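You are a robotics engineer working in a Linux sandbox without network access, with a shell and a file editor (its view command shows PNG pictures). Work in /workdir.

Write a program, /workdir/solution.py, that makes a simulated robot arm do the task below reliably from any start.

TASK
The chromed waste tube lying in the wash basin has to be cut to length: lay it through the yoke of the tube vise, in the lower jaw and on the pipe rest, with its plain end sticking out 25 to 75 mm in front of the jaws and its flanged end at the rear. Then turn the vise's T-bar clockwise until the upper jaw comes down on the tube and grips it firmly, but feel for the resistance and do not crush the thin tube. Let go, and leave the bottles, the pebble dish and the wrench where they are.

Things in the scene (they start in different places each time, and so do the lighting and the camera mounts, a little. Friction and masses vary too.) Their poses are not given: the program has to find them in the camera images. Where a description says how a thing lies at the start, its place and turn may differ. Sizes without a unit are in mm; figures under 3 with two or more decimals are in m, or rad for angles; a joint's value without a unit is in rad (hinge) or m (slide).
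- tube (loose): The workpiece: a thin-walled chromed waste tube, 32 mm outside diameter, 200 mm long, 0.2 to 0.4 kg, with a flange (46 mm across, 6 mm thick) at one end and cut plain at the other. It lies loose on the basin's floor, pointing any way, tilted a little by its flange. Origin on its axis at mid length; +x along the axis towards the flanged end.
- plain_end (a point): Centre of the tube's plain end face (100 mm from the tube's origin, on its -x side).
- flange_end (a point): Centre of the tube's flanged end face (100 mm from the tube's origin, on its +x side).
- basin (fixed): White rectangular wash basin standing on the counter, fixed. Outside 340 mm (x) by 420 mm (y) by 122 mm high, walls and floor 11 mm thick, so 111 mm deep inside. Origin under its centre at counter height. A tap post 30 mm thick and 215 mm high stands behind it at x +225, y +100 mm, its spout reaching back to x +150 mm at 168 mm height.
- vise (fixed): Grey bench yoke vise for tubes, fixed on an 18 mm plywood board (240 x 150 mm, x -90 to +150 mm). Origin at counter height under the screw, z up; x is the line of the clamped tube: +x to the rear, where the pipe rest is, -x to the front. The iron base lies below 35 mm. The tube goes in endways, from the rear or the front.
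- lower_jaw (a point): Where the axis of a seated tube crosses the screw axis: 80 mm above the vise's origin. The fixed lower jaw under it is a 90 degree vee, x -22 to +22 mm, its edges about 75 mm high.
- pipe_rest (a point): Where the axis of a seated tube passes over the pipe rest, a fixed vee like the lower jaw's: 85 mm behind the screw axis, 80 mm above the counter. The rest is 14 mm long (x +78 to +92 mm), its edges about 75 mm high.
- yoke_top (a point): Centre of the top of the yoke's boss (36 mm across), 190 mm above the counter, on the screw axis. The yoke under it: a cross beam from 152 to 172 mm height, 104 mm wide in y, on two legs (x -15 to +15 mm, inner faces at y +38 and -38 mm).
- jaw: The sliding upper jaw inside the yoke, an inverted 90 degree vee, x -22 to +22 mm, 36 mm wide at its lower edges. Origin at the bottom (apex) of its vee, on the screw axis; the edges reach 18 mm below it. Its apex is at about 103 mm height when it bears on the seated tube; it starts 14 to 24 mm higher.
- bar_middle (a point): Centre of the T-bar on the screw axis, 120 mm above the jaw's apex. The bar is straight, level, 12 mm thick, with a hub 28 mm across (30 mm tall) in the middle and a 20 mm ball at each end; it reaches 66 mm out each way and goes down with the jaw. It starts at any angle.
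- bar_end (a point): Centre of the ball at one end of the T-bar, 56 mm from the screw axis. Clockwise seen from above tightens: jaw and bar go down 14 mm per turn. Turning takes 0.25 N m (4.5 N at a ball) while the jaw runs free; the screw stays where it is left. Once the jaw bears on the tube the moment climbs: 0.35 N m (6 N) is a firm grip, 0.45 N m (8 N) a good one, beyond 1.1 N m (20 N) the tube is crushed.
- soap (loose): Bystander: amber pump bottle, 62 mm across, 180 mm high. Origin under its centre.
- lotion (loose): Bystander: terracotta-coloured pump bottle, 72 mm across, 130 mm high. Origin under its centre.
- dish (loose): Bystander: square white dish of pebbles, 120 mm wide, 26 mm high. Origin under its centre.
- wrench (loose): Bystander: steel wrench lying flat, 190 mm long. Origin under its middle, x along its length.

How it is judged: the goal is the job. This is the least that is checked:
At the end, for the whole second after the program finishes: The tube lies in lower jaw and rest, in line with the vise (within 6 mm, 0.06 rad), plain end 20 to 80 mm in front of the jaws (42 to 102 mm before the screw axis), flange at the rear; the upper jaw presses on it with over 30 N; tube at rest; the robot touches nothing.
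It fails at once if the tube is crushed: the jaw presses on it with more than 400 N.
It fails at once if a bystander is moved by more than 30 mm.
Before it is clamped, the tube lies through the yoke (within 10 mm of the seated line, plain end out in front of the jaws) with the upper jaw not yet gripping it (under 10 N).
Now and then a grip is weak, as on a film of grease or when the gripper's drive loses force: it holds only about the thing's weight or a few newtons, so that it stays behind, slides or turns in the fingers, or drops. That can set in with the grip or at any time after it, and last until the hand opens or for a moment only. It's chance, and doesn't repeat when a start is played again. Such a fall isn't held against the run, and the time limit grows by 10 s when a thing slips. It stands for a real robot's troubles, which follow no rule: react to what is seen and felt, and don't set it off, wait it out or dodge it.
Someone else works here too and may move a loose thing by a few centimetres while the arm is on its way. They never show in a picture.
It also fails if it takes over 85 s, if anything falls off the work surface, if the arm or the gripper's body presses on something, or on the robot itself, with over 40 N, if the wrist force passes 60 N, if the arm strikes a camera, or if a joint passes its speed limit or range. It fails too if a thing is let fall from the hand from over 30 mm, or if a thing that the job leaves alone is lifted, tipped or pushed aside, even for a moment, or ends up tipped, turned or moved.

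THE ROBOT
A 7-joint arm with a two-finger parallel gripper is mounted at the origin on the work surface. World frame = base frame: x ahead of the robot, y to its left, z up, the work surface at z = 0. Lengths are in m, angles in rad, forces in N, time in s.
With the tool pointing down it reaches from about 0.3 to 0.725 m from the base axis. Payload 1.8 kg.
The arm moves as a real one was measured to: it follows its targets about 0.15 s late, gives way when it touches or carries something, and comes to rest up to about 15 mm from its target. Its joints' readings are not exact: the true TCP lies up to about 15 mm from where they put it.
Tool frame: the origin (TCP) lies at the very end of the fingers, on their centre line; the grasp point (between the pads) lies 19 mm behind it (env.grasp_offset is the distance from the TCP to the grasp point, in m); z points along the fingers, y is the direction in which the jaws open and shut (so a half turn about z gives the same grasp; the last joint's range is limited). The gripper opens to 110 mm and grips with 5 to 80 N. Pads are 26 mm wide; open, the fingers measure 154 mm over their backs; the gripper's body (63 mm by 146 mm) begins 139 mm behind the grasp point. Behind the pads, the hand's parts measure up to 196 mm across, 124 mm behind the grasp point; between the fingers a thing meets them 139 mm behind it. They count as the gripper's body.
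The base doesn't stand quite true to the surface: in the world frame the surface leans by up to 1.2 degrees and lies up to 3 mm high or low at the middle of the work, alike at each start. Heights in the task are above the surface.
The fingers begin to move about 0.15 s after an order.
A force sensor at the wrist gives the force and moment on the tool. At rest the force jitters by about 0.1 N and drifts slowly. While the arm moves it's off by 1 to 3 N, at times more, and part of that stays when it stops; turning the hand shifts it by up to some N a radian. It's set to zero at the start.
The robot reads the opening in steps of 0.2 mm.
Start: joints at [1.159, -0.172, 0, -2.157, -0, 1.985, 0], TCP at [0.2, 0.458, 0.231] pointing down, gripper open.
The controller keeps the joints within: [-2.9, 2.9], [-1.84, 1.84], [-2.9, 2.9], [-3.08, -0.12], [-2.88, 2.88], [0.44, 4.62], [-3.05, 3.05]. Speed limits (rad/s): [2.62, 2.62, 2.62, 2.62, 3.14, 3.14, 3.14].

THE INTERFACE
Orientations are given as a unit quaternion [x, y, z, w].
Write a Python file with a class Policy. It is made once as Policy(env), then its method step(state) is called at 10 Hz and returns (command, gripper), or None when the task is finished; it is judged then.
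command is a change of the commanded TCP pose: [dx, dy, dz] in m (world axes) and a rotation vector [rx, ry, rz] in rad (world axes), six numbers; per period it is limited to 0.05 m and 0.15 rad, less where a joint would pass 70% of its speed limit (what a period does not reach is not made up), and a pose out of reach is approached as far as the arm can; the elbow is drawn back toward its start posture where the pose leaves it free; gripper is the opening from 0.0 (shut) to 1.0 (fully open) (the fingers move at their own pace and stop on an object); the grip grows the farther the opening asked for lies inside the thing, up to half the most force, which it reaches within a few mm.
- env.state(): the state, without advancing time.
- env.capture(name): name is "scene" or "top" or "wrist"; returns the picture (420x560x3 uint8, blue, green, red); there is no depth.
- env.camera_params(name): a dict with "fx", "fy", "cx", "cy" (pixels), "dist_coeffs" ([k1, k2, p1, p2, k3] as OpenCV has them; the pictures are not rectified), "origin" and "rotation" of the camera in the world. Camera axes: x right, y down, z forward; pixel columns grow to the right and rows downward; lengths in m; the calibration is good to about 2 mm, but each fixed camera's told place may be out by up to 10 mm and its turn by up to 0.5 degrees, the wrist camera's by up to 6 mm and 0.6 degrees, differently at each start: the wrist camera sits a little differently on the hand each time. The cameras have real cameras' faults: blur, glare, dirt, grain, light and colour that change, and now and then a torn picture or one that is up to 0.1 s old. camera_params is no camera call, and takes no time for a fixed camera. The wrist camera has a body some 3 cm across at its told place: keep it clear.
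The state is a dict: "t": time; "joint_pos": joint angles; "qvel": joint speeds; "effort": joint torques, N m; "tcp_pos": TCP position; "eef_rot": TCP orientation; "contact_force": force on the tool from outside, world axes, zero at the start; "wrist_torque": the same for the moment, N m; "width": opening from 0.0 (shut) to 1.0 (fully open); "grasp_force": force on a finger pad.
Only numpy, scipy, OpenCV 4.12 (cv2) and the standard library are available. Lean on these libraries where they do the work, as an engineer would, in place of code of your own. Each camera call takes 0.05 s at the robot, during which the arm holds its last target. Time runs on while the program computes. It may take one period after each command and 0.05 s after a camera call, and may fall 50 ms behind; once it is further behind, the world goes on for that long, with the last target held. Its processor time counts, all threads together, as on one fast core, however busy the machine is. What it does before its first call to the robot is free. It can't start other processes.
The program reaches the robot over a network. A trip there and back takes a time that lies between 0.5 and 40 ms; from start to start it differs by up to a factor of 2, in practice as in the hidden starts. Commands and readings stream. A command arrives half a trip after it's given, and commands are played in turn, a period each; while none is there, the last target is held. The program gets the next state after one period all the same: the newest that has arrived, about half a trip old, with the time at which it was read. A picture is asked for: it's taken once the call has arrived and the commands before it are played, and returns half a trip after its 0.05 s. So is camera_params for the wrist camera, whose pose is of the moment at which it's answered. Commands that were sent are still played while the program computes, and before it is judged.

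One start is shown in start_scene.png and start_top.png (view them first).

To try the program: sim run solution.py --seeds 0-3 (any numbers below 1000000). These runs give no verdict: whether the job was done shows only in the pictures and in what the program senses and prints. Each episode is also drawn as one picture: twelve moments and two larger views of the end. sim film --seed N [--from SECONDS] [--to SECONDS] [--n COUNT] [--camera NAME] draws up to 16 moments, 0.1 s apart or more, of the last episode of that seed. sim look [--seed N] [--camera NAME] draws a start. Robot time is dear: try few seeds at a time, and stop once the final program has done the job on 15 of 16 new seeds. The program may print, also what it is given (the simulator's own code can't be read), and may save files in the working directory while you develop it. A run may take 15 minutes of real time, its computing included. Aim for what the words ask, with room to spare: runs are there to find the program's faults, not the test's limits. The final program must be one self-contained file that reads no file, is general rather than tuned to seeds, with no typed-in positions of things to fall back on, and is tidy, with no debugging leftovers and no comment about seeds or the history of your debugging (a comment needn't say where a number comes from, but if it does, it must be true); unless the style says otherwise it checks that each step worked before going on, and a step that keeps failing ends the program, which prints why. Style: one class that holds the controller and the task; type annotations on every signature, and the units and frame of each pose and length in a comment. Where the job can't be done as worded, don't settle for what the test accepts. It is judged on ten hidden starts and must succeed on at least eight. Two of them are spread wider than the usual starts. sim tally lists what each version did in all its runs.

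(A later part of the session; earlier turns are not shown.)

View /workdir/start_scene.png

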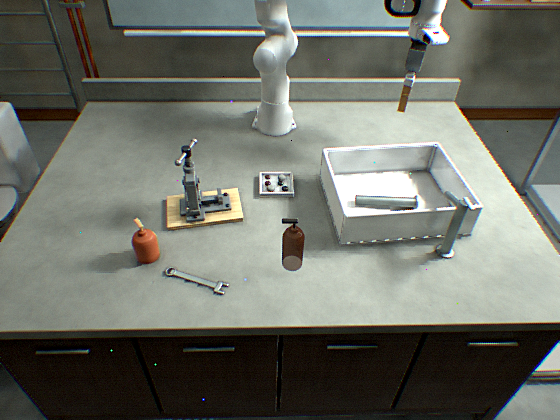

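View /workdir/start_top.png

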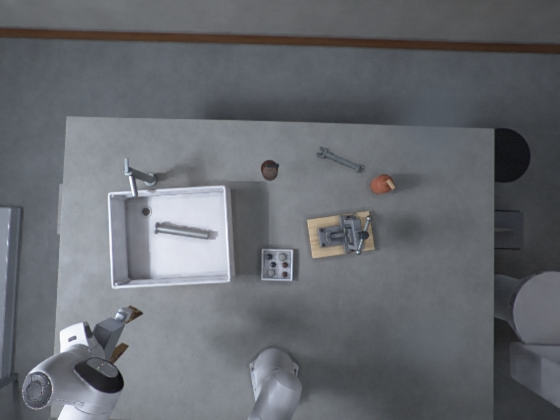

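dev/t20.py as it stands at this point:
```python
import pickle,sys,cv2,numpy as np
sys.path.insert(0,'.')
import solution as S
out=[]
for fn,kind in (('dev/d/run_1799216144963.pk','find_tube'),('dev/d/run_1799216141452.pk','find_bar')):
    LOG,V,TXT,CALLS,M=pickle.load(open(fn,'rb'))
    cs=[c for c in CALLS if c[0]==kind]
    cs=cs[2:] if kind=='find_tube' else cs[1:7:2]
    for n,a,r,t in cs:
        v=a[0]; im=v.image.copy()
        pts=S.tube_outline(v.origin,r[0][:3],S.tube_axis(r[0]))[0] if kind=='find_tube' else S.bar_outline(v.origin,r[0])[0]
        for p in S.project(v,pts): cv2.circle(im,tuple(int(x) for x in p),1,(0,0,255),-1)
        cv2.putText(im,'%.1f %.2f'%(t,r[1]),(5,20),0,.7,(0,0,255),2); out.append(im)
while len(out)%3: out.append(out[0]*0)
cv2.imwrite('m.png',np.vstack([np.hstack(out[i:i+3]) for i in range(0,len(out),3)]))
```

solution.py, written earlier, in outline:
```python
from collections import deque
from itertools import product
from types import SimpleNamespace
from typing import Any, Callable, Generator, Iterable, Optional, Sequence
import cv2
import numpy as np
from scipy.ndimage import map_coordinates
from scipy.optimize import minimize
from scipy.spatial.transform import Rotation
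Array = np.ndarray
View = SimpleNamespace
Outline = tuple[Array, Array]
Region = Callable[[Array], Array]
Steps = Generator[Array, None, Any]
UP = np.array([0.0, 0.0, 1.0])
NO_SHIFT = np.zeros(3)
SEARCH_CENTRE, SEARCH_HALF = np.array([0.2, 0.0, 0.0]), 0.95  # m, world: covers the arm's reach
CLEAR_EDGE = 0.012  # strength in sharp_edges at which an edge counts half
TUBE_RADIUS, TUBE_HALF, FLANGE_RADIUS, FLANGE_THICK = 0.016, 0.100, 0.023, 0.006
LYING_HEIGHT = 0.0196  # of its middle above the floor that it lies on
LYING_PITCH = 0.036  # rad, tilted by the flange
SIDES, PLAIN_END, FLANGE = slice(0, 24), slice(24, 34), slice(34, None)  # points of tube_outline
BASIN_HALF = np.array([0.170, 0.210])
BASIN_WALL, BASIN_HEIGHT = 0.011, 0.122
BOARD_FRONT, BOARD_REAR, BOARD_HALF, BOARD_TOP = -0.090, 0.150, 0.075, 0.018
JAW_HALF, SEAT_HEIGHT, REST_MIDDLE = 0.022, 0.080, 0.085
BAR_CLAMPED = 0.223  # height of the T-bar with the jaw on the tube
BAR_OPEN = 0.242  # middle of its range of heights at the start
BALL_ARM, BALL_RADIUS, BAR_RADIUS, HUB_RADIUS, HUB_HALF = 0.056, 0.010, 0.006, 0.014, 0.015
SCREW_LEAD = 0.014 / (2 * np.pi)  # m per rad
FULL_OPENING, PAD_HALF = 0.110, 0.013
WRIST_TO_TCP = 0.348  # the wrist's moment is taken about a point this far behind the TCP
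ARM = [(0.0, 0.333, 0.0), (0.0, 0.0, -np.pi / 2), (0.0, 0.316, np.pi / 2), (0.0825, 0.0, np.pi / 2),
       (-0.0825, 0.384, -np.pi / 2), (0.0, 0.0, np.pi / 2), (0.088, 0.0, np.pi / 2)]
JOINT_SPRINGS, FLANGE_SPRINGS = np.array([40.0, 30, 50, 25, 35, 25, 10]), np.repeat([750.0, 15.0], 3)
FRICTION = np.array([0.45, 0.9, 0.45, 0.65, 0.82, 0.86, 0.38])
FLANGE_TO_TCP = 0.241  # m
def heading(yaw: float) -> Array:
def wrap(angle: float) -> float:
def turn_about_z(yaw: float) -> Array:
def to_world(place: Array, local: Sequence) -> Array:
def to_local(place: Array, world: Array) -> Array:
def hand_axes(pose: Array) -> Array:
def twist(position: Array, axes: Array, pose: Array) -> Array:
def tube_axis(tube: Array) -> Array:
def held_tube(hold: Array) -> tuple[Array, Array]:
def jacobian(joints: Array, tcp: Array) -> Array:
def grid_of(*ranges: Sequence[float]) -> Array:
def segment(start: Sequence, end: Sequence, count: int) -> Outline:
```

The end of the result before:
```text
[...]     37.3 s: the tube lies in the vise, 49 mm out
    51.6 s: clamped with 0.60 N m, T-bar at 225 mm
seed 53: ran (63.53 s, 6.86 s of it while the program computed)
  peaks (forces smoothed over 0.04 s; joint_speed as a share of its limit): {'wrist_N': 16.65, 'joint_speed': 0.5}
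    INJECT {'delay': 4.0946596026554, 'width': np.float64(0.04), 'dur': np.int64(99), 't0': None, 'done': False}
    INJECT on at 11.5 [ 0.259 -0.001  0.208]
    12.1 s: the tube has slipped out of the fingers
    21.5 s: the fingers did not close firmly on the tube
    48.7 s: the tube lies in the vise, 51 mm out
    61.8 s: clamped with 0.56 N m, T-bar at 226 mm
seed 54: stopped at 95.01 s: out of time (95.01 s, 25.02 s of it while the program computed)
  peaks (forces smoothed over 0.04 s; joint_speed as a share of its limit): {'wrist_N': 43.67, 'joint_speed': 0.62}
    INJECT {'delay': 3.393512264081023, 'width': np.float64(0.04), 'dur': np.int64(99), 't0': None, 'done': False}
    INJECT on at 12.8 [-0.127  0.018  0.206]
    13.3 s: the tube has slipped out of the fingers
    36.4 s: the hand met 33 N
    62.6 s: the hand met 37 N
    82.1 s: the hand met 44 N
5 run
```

```bash
cd /workdir && for s in 51 53 54; do awk "/^seed $s:/{p=1;print;next} /^seed/{p=0} p" dev/o5.txt | cut -c1-170; done; sim film --seed 54 --from 6 --to 40 --n 16
```

```text
seed 51: ran (73.89 s, 5.42 s of it while the program computed)
  peaks (forces smoothed over 0.04 s; joint_speed as a share of its limit): {'wrist_N': 15.77, 'joint_speed': 0.47}
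  printed:
       # 0.000 find_basin [0.4693 0.346  0.     0.0924] 0.454
       # 0.000 fit_board [ 0.5385 -0.3014  0.      1.4116] 0.310
       # 0.000 fit_board [ 0.5314 -0.3016  0.      1.4376] 0.294
       # 0.000 find_vise [ 0.5385 -0.3014  0.      1.4116] 0.425
       # 0.758 find_fingers [ 0.0031 -0.0022  0.0053] 0.205
    INJECT {'delay': 1.3397050855651198, 'width': np.float64(0.04), 'dur': np.int64(99), 't0': None, 'done': False}
       # 2.608 find_tube [0.4858 0.3458 0.0387 1.9016 0.036 ] 0.330
       # 6.033 find_tube [0.4812 0.3481 0.0385 1.9069 0.036 ] 0.418
       # 7.600 feel False err [0.0007 0.     0.0022] [-0.5  0.1 -1.2] 
       # 8.250 find_held_tube [0.0455 0.0126 0.104 ] 0.256
       # 9.408 find_held_tube [0.0465 0.0126 0.104 ] 0.476
    INJECT on at 9.6 [0.675 0.189 0.209]
    10.1 s: the tube has slipped out of the fingers
       # 12.658 find_tube [ 0.5032  0.3153  0.0956  1.7863 -0.6244] 0.378
       # 16.317 find_tube [ 0.5049  0.3288  0.0644  1.8626 -0.28  ] 0.338
       # 18.825 feel False err [-0.0038 -0.0009  0.0063] [ 0.3  0.8 -0. ] 
       # 20.075 find_held_tube [0.05   0.014  0.1129] 0.215
       # 21.425 find_held_tube [0.047  0.014  0.1129] 0.204
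       # 24.383 fit_board [ 0.545  -0.3171  0.0181  1.4018] 0.640
       # 24.383 find_held_tube [0.0485 0.014  0.1129] 0.197
       # 26.483 fit_board [ 0.5449 -0.315   0.0126  1.397 ] 0.908
       # 26.483 find_held_tube [0.046  0.014  0.1129] 0.222
       # 28.683 feel False err [-0.0008  0.0002  0.0018] [-0.5  2.9  1.1] [0.1431 0.0009 0.0618]
    28.7 s: the tube does not meet the pipe rest where it should
       # 35.683 feel False err [0.0003 0.0002 0.0072] [-0.9 -0.1  0.2] [0.6392 0.1884 0.0374]
       # 37.842 find_tube [0.4732 0.3538 0.04   1.4016 0.0377] 0.374
       # 40.358 feel False err [ 0.0005 -0.0007  0.002 ] [ 0.3  0.3 -0.8] 
       # 41.008 find_held_tube [0.0465 0.013  0.1034] 0.338
       # 42.167 find_held_tube [0.046  0.013  0.1034] 0.473
       # 44.717 fit_board [ 0.5418 -0.3191  0.019   1.3934] 0.827
       # 44.717 find_held_tube [0.046  0.013  0.1034] 0.372
       # 46.433 fit_board [ 0.5455 -0.3159  0.0141  1.4013] 0.886
       # 46.433 find_held_tube [0.046  0.013  0.1034] 0.287
       # 48.133 feel True err [-0.0001  0.0006  0.0148] [-0.4  0.8  0.6] [0.1436 0.0004 0.0748]
       # 51.033 feel False err [-0.0007  0.0016  0.0019] [-0.8  0.2 -3. ] [0.0709 0.0009 0.0939]
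       # 51.833 feel True err [0.0002 0.0004 0.0066] [-0.6  1.5  3.4] [ 0.0699 -0.0002  0.0826]
       # 51.883 find_held_tube [0.0465 0.013  0.1034] 0.230
       # 53.383 feel False err [-0.0013 -0.0085  0.0005] [1.2 1.4 0.4] 
       # 55.283 feel False err [-0.0014  0.0049  0.0016] [-0.7  1.8  0.3] 
       # 58.033 fit_board [ 0.5463 -0.3234  0.0088  1.4008] 0.776
       # 58.033 find_seated_tube 0.047 0.330
    58.0 s: the tube lies in the vise, 47 mm out
       # 58.167 find_bar [ 0.5434 -0.3173  0.2313  0.6771] 0.277
       # 58.167 find_bar [ 0.5443 -0.3173  0.2593  0.6969] 0.378
       # 60.400 feel False err [-0.0006  0.0009  0.0035] [0.2 0.7 0.2] 
       # 72.050 find_bar [ 0.5453 -0.3184  0.2343  2.9329] 0.456
       # 72.050 find_bar [ 0.5452 -0.3184  0.2341  2.9333] 0.456
    72.0 s: clamped with 0.57 N m, T-bar at 225 mm
       # /workdir/dev/d/run_1799216475930.pk
seed 53: ran (63.53 s, 6.86 s of it while the program computed)
  peaks (forces smoothed over 0.04 s; joint_speed as a share of its limit): {'wrist_N': 16.65, 'joint_speed': 0.5}
  printed:
       # 0.000 find_basin [0.4473 0.3603 0.     0.1484] 0.509
       # 0.000 fit_board [ 0.4904 -0.226   0.      1.8148] 0.469
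       # 0.000 fit_board [ 0.4968 -0.21    0.      1.8201] 0.490
       # 0.000 find_vise [ 0.4968 -0.21    0.      1.8201] 0.588
       # 0.767 find_fingers [ 0.0027 -0.0013  0.0027] 0.216
    INJECT {'delay': 4.0946596026554, 'width': np.float64(0.04), 'dur': np.int64(99), 't0': None, 'done': False}
       # 2.517 find_tube [ 0.4913  0.3976  0.042  -1.122   0.036 ] 0.449
       # 5.192 find_tube [ 0.4867  0.4015  0.0384 -1.1247  0.036 ] 0.467
       # 6.767 feel False err [-0.0006  0.0004  0.0022] [-0.8 -1.2 -0.4] 
       # 7.417 find_held_tube [0.046  0.0116 0.1102] 0.365
       # 8.575 find_held_tube [0.0455 0.0116 0.1102] 0.347
    INJECT on at 11.5 [ 0.259 -0.001  0.208]
       # 11.725 fit_board [ 0.4945 -0.2248  0.0201  1.777 ] 0.649
       # 11.725 find_held_tube [0.0465 0.0116 0.1102] 0.416
    12.1 s: the tube has slipped out of the fingers
       # 14.033 find_tube [ 0.4606 -0.0666  0.0883  2.9761  0.5958] 0.250
       # 14.033 find_tube [0.6268 0.0179 0.0327 1.471  0.0042] 0.420
       # 17.767 find_tube [0.6257 0.0182 0.0563 1.4568 0.0927] 0.332
       # 20.100 feel False err [-0.0013  0.0012  0.0021] [ 1.8 -2.1  0.1] 
    21.5 s: the fingers did not close firmly on the tube
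       # 25.758 find_tube [ 0.4383  0.0328  0.0874 -2.8414  0.1748] 0.275
       # 25.758 find_tube [0.628  0.0199 0.0331 1.4739 0.0091] 0.426
       # 29.375 find_tube [0.6245 0.0206 0.0556 1.4521 0.0023] 0.303
       # 31.842 feel False err [ 0.0009 -0.0008  0.0023] [ 1.9 -2.1 -0.5] 
       # 32.500 find_held_tube [0.0455 0.0125 0.1051] 0.329
       # 33.750 find_held_tube [0.046  0.0125 0.1051] 0.402
       # 35.400 fit_board [ 0.4968 -0.2236  0.0185  1.7842] 0.845
       # 35.400 find_held_tube [0.0455 0.0125 0.1051] 0.308
       # 37.158 fit_board [ 0.4968 -0.2211  0.0128  1.7869] 0.892
       # 37.158 find_held_tube [0.045  0.0125 0.1051] 0.423
       # 38.958 feel True err [0.0006 0.0001 0.0134] [ 1.5 -1.7  0.1] [ 0.143  -0.0006  0.0735]
       # 41.758 feel False err [ 0.0006  0.0037 -0.0002] [ 2.3 -2.  -2.1] [ 0.074  -0.0013  0.0918]
       # 42.658 feel True err [0.0006 0.0006 0.0058] [ 0.1 -0.6  6.6] [ 0.0709 -0.0007  0.0817]
       # 42.708 find_held_tube [0.052  0.0125 0.1051] 0.275
       # 44.108 feel False err [ 0.0014 -0.0106  0.0007] [ 1.8 -1.2  1.1] 
       # 45.908 feel False err [ 0.0002  0.0043 -0.0004] [ 2.  -1.1  0.4] 
       # 48.667 fit_board [ 0.4964 -0.2253  0.0063  1.7773] 0.691
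       # 48.667 find_seated_tube 0.051 0.324
    48.7 s: the tube lies in the vise, 51 mm out
       # 48.808 find_bar [ 0.4957 -0.2225  0.2441  2.2281] 0.380
       # 48.808 find_bar [ 0.4964 -0.2225  0.2524  2.2274] 0.434
       # 51.692 feel False err [-0.0009 -0.0005  0.0027] [ 3.4 -1.8 -0.2] 
       # 61.750 find_bar [ 0.4962 -0.2233  0.232   0.1797] 0.494
       # 61.750 find_bar [ 0.4962 -0.2233  0.2321  0.179 ] 0.494
    61.8 s: clamped with 0.56 N m, T-bar at 226 mm
       # /workdir/dev/d/run_1799216463879.pk
seed 54: stopped at 95.01 s: out of time (95.01 s, 25.02 s of it while the program computed)
  peaks (forces smoothed over 0.04 s; joint_speed as a share of its limit): {'wrist_N': 43.67, 'joint_speed': 0.62}
  printed:
       # 0.000 find_basin [0.463  0.3244 0.     0.0706] 0.515
       # 0.000 fit_board [ 0.4804 -0.2291  0.     -1.5207] 0.246
       # 0.000 fit_board [ 0.4662 -0.2168  0.     -1.5338] 0.270
       # 0.000 find_vise [ 0.4662 -0.2168  0.     -1.5338] 0.326
       # 0.850 find_fingers [ 0.0018 -0.0033  0.0043] 0.173
    INJECT {'delay': 3.393512264081023, 'width': np.float64(0.04), 'dur': np.int64(99), 't0': None, 'done': False}
       # 2.700 find_tube [0.4944 0.3702 0.0395 1.3877 0.036 ] 0.375
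       # 6.875 find_tube [0.4869 0.3743 0.0392 1.3908 0.036 ] 0.369
       # 8.842 feel False err [ 0.0007 -0.0003  0.0022] [ 0.6  2.4 -1.1] 
       # 9.492 find_held_tube [0.048  0.0126 0.1014] 0.283
       # 10.650 find_held_tube [0.048  0.0126 0.1014] 0.498
    INJECT on at 12.8 [-0.127  0.018  0.206]
    13.3 s: the tube has slipped out of the fingers
       # 15.900 find_tube [ 0.5194 -0.2309  0.0397 -1.535  -0.1445] 0.325
       # 15.900 find_tube [ 0.522  -0.0638  0.0541 -0.0943 -0.3413] 0.147
       # 20.267 find_tube [ 0.46    0.4236  0.0892 -0.2422  0.6137] 0.169
       # 20.267 find_tube [ 0.46    0.4236  0.0892 -0.2422  0.6137] 0.169
       # 24.225 find_tube [ 0.3952 -0.1949  0.0443 -1.6432 -0.0613] 0.327
       # 24.225 find_tube [ 0.7166 -0.1932  0.1198 -2.2449  0.6519] 0.126
       # 28.908 find_tube [ 0.4207  0.433   0.084  -3.0958  0.053 ] 0.242
       # 28.908 find_tube [ 0.4207  0.433   0.084  -3.0958  0.053 ] 0.242
       # 35.192 find_tube [ 0.417  -0.2496  0.0578 -1.5539  0.0149] 0.338
    36.4 s: the hand met 33 N
       # 40.950 find_tube [ 0.5325 -0.2301  0.0344 -1.63   -0.1386] 0.328
       # 40.950 find_tube [ 0.4045  0.0018  0.0752 -1.5539  0.1184] 0.237
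       # 45.625 find_tube [ 0.4344  0.4259  0.0998 -3.0357  0.4312] 0.236
       # 45.625 find_tube [ 0.4344  0.4259  0.0998 -3.0357  0.4312] 0.236
       # 50.217 find_tube [ 0.4458 -0.233   0.0272  1.5278  0.064 ] 0.286
       # 50.217 find_tube [ 0.4159 -0.1412  0.0725 -0.2328 -0.0396] 0.199
       # 54.500 find_tube [ 0.417   0.4322  0.0714 -3.1079  0.1009] 0.216
       # 54.500 find_tube [ 0.417   0.4322  0.0714 -3.1079  0.1009] 0.216
       # 60.358 find_tube [ 0.545  -0.2542  0.0551  1.595   0.0133] 0.305
    62.6 s: the hand met 37 N
       # 65.125 find_tube [ 0.5319 -0.2332  0.0428 -1.6317 -0.2182] 0.340
       # 65.125 find_tube [ 0.5319 -0.2332  0.0428 -1.6317 -0.2182] 0.340
       # 69.525 find_tube [ 0.4361  0.4265  0.1019 -3.0376  0.4564] 0.216
       # 69.525 find_tube [ 0.5086  0.1764  0.0772 -3.136   0.1216] 0.221
       # 73.875 find_tube [ 0.537  -0.2294  0.0645  1.7594  0.4557] 0.318
       # 73.875 find_tube [ 0.5147  0.0426  0.0924 -0.624   0.8016] 0.243
       # 77.925 find_tube [ 0.4797  0.4328  0.1075 -3.0053  0.6846] 0.205
       # 77.925 find_tube [ 0.4177  0.4716  0.0758 -2.9672  0.3723] 0.236
    82.1 s: the hand met 44 N
       # /workdir/dev/d/run_1799216531408.pk
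       # 85.167 find_tube [ 0.4564 -0.1413  0.0442 -0.1173  0.2371] 0.258
       # 85.167 find_tube [0.548  0.0685 0.0313 2.9439 0.0291] 0.266
       # 90.233 find_tube [ 0.5376  0.4301  0.0916  3.0301 -0.3214] 0.225
       # 90.233 find_tube [ 0.5222  0.5294  0.0814  3.1326 -0.0368] 0.280
picture: /workdir/pics/part_1_54.png
```

View /workdir/pics/part_1_54.png

```bash
cd /workdir && cat > dev/t24.py <<'E'
import pickle,sys,cv2,numpy as np
sys.path.insert(0,'.')
import solution as S
LOG,V,TXT,CALLS,M=pickle.load(open('dev/d/run_1799216531408.pk','rb'))
vs=[x[1] for x in V[:2]]
r=S.find_vise(vs); print(r)
ims=[]
for v in vs:
    im=cv2.resize(v.image,None,fx=2,fy=2)
    c=S.to_world(r[0],[(-.09,-.075,.018),(.15,-.075,.018),(.15,.075,.018),(-.09,.075,.018)])
    cv2.polylines(im,[(2*S.project(v,c)).astype(int)],True,(0,0,255))
    y=cv2.cvtColor(cv2.resize(np.clip(S.yellowness(v)*500,0,255).astype(np.uint8),None,fx=2,fy=2),cv2.COLOR_GRAY2BGR)
    ims.append(np.vstack([im,y]))
cv2.imwrite('m.png',np.hstack(ims))
E
python3 dev/t24.py
```

View /workdir/m.png

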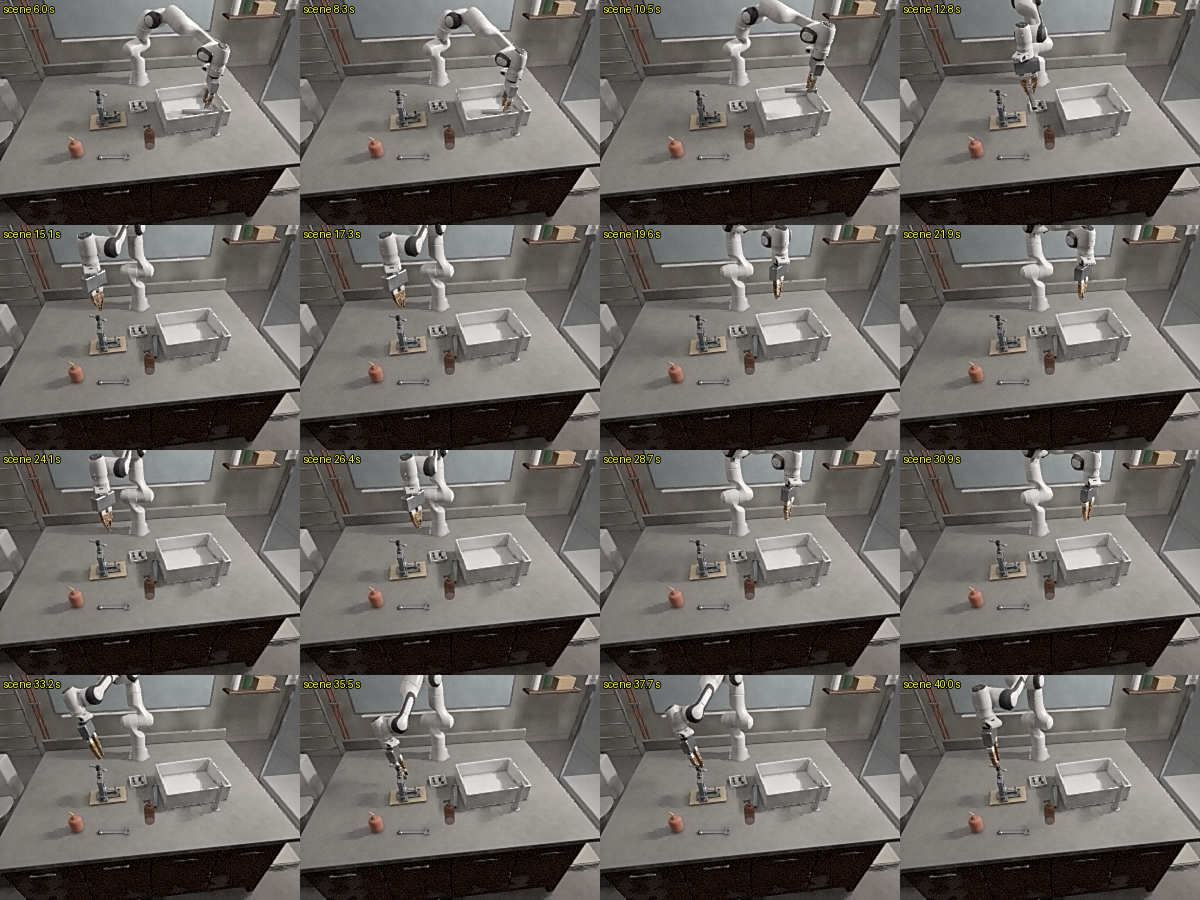

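```text
(array([ 0.46618084, -0.21675771,  0.        , -1.5337797 ]), 0.3257884085178375)
```

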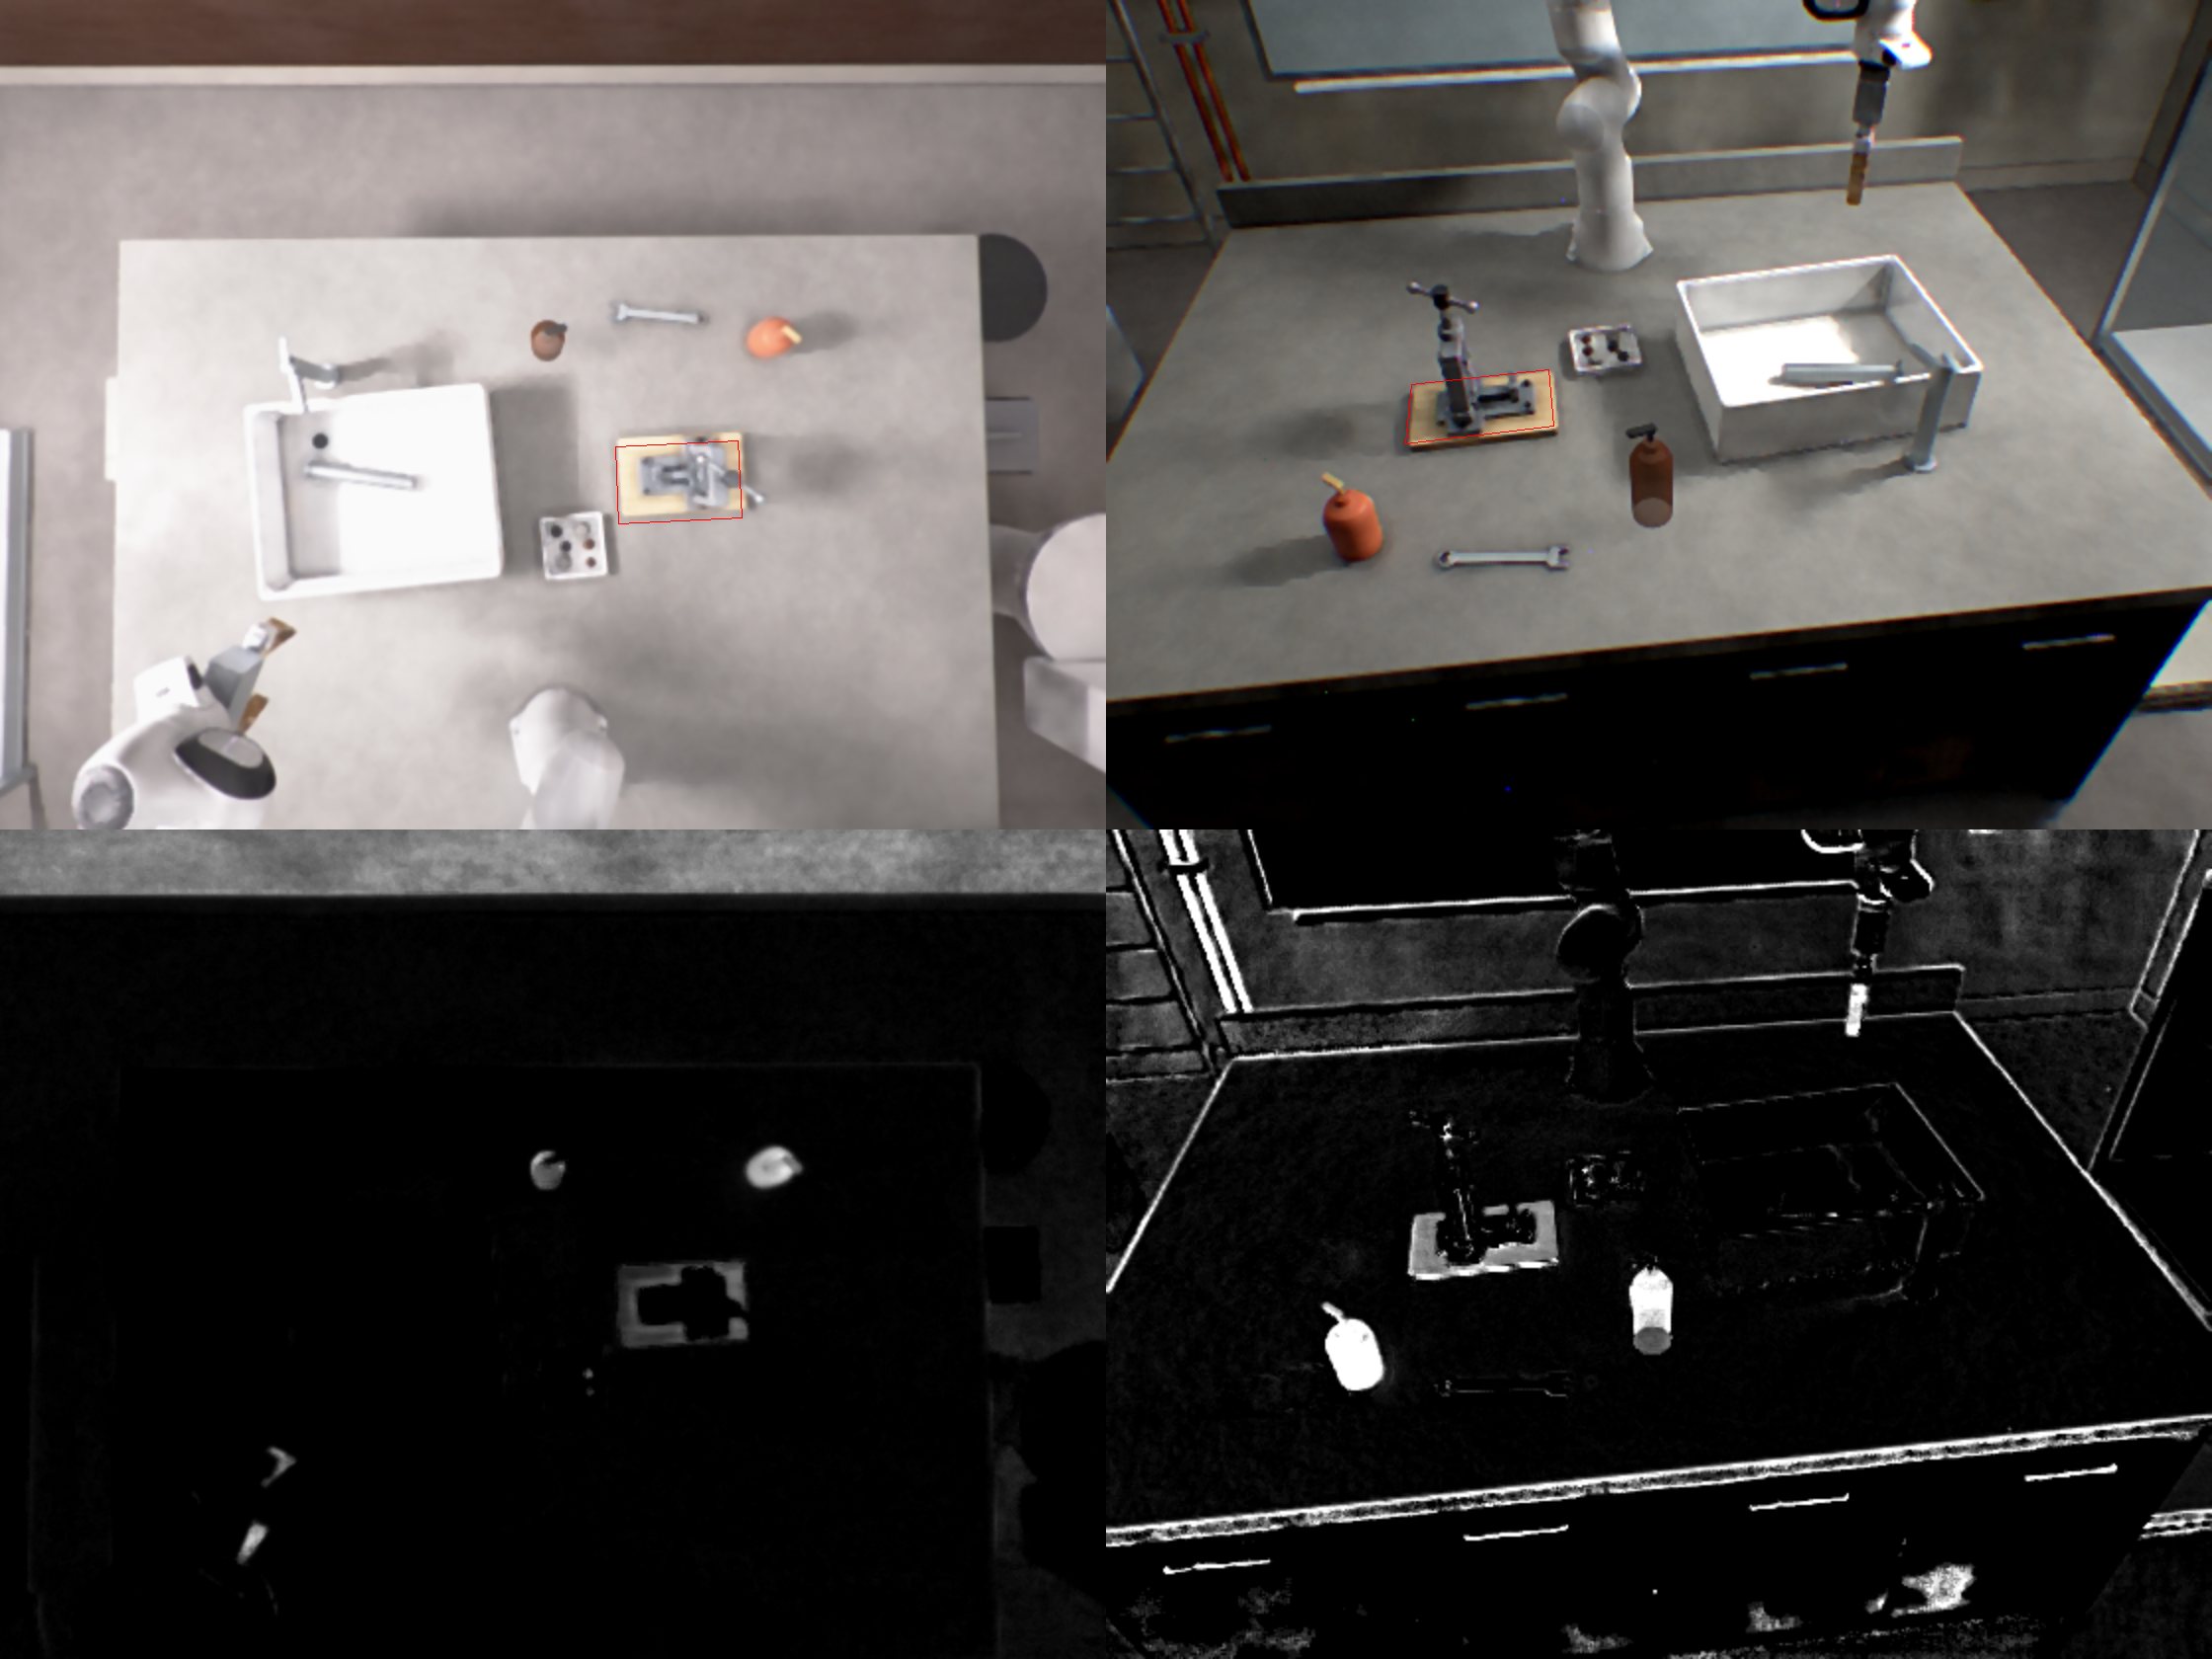

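```bash
cd /workdir && ls dev dev/old | head -120 | tr '\n' ' '; cat > dev/t25.py <<'E'
import pickle,sys,glob,cv2,numpy as np
sys.path.insert(0,'.')
import solution as S
np.set_printoptions(precision=2,suppress=True,linewidth=200)
IRON=[((-.045,.108),(-.038,.038),(.018,.032)),((-.022,.022),(-.065,.065),(.018,.035)),((-.015,.015),(-.052,.052),(.018,.172)),((-.022,.022),(-.025,.025),(.018,.14)),((.078,.092),(-.02,.02),(.018,.075)),((-.014,.014),(-.014,.014),(.17,.25))]
def like(view,place):
    mask=np.zeros(view.image.shape[:2],np.float32)
    for i,box in enumerate([((-.09,.15),(-.075,.075),(0,.018))]+IRON):
        c=S.project(view,S.to_world(place,S.grid_of(*box)))
        cv2.fillConvexPoly(mask,cv2.convexHull(np.int32(c.round())),float(i==0))
    x,y,w,h=cv2.boundingRect(np.uint8(mask)); c=(x+w/2,y+h/2)
    return cv2.matchTemplate(cv2.getRectSubPix(np.clip(S.yellowness(view),0,.4),(w+20,h+20),c),cv2.getRectSubPix(cv2.blur(mask,(3,3)),(w+6,h+6),c),cv2.TM_CCOEFF_NORMED).max()
seen=set()
for f in sorted(glob.glob('dev/*/run_*.pk')):
    try: V=pickle.load(open(f,'rb'))[1]; vs=[x[1] for x in V[:2]]; assert [x[0] for x in V[:2]]==['top','scene']
    except Exception as e: continue
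    k=tuple(vs[0].origin.round(4))
    if k in seen: continue
    seen.add(k)
    p,m=S.find_vise(vs); q=np.r_[S.to_world(p,[.06,0,0]),p[3]+np.pi]
    print(f[-8:],p,'%.2f'%m,np.array([like(v,p) for v in vs]),np.array([like(v,q) for v in vs]))
E
python3 dev/t25.py
cat > dev/t20.py <<'E'
import pickle,sys,cv2,numpy as np
sys.path.insert(0,'.')
import solution as S
out=[]
for fn,sl in (('dev/d/run_1799216475930.pk',slice(2,4)),('dev/d/run_1799216463879.pk',slice(3,8))):
    LOG,V,TXT,CALLS,M=pickle.load(open(fn,'rb'))
    cs=[c for c in CALLS if c[0]=='find_tube'][sl]
    for n,a,r,t in cs:
        v=a[0]; im=v.image.copy()
        pts=S.tube_outline(v.origin,r[0][:3],S.tube_axis(r[0]))[0]
        for p in S.project(v,pts): cv2.circle(im,tuple(int(x) for x in p),1,(0,0,255),-1)
        cv2.putText(im,'%.1f %.2f'%(t,r[1]),(5,20),0,.7,(0,0,255),2); out.append(im)
while len(out)%3: out.append(out[0]*0)
cv2.imwrite('m.png',np.vstack([np.hstack(out[i:i+3]) for i in range(0,len(out),3)]))
E
python3 dev/t20.py
```

View /workdir/m.png

```text
dev: arm.py c collect.py d fitarm.py fr.py fr2.py fr3.py go.sh inj1.py inject.py k.py mom.py o1.txt o2.txt o3.txt o4.txt o5.txt old policy.py rs.py run.py show.py solution_v10.py starts.py survey.py t1.py t2.py t20.py t21.py t22.py t23.py t24.py t3.py t4.py t5.py t6.py t7.py t8.py t9.py tune.py tune2.py tune3.py util.py vision.py wrap.py  dev/old: run_1799214305735.pk run_1799214542235.pk run_1799215122255.pk run_1799215145266.pk run_1799215146281.pk run_1799215153259.pk run_1799215338880.pk run_1799215343025.pk run_1799215355702.pk 79497.pk [ 0.51 -0.26  0.    1.39] 0.61 [0.94 0.88] [0.66 0.74]
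79538.pk [ 0.56 -0.25  0.    1.38] 0.56 [0.94 0.88] [0.67 0.75]
79553.pk [ 0.46 -0.22  0.    1.31] 0.32 [0.75 0.82] [0.58 0.71]
79588.pk [ 0.59 -0.23  0.    1.44] 0.50 [0.92 0.82] [0.63 0.69]
90026.pk [ 0.5  -0.25  0.    1.33] 0.72 [0.93 0.87] [0.69 0.74]
90122.pk [ 0.6  -0.2   0.    1.48] 0.49 [0.91 0.9 ] [0.61 0.75]
90750.pk [ 0.52 -0.3   0.    1.77] 0.58 [0.93 0.84] [0.66 0.72]
90872.pk [ 0.57 -0.26  0.    1.5 ] 0.35 [0.92 0.65] [0.64 0.55]
00658.pk [ 0.58 -0.17  0.    1.33] 0.44 [0.95 0.58] [0.72 0.48]
00804.pk [ 0.49 -0.27  0.    1.34] 0.42 [0.87 0.9 ] [0.63 0.77]
01453.pk [ 0.48 -0.23  0.    1.53] 0.50 [0.87 0.87] [0.56 0.73]
01995.pk [ 0.49 -0.29  0.    1.35] 0.57 [0.89 0.8 ] [0.57 0.65]
98684.pk [ 0.53 -0.33  0.    1.65] 0.53 [0.93 0.81] [0.61 0.69]
08013.pk [ 0.58 -0.25  0.    1.35] 0.53 [0.91 0.88] [0.66 0.76]
17515.pk [ 0.51 -0.34  0.    1.49] 0.57 [0.86 0.81] [0.51 0.7 ]
43121.pk [ 0.48 -0.22  0.    1.56] 0.59 [0.9  0.91] [0.61 0.74]
62340.pk [ 0.57 -0.22  0.    1.44] 0.52 [0.93 0.9 ] [0.63 0.75]
64283.pk [ 0.61 -0.31  0.    1.55] 0.49 [0.92 0.81] [0.56 0.68]
65040.pk [ 0.53 -0.23  0.    1.49] 0.45 [0.91 0.83] [0.63 0.7 ]
93012.pk [ 0.57 -0.29  0.    1.62] 0.55 [0.93 0.9 ] [0.62 0.74]
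00878.pk [ 0.51 -0.31  0.    1.82] 0.64 [0.93 0.74] [0.64 0.64]
01682.pk [ 0.45 -0.24  0.    1.65] 0.40 [0.93 0.88] [0.61 0.74]
04939.pk [ 0.56 -0.27  0.    1.51] 0.46 [0.93 0.82] [0.61 0.68]
28790.pk [ 0.59 -0.24  0.    1.7 ] 0.38 [0.91 0.84] [0.59 0.69]
36219.pk [ 0.56 -0.29  0.    1.65] 0.49 [0.93 0.86] [0.62 0.65]
37789.pk [ 0.52 -0.22  0.    1.32] 0.36 [0.93 0.72] [0.68 0.6 ]
37840.pk [ 0.54 -0.22  0.    1.45] 0.36 [0.82 0.91] [0.63 0.76]
61817.pk [ 0.54 -0.21  0.    1.75] 0.47 [0.83 0.85] [0.56 0.72]
10324.pk [ 0.52 -0.28  0.    1.76] 0.64 [0.92 0.91] [0.61 0.77]
11285.pk [ 0.52 -0.32  0.    1.83] 0.69 [0.95 0.83] [0.68 0.71]
41452.pk [ 0.55 -0.29  0.    1.75] 0.37 [0.91 0.85] [0.64 0.72]
44963.pk [ 0.51 -0.26  0.    1.67] 0.65 [0.88 0.87] [0.62 0.71]
45938.pk [ 0.52 -0.22  0.    1.56] 0.66 [0.94 0.92] [0.6  0.75]
70814.pk [ 0.56 -0.23  0.    1.36] 0.60 [0.83 0.77] [0.59 0.67]
75209.pk [ 0.54 -0.28  0.    1.68] 0.44 [0.9  0.86] [0.61 0.69]
76155.pk [ 0.54 -0.27  0.    1.64] 0.72 [0.9  0.92] [0.61 0.74]
46763.pk [ 0.57 -0.26  0.    1.83] 0.44 [0.9  0.93] [0.62 0.79]
52582.pk [ 0.54 -0.28  0.    1.29] 0.39 [0.92 0.7 ] [0.65 0.6 ]
63879.pk [ 0.5  -0.21  0.    1.82] 0.59 [0.94 0.93] [0.68 0.8 ]
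75930.pk [ 0.54 -0.3   0.    1.41] 0.43 [0.95 0.59] [0.64 0.5 ]
31408.pk [ 0.47 -0.22  0.   -1.53] 0.33 [0.57 0.75] [0.86 0.88]
05735.pk [ 0.53 -0.31  0.    1.62] 0.54 [0.91 0.78] [0.53 0.65]
```

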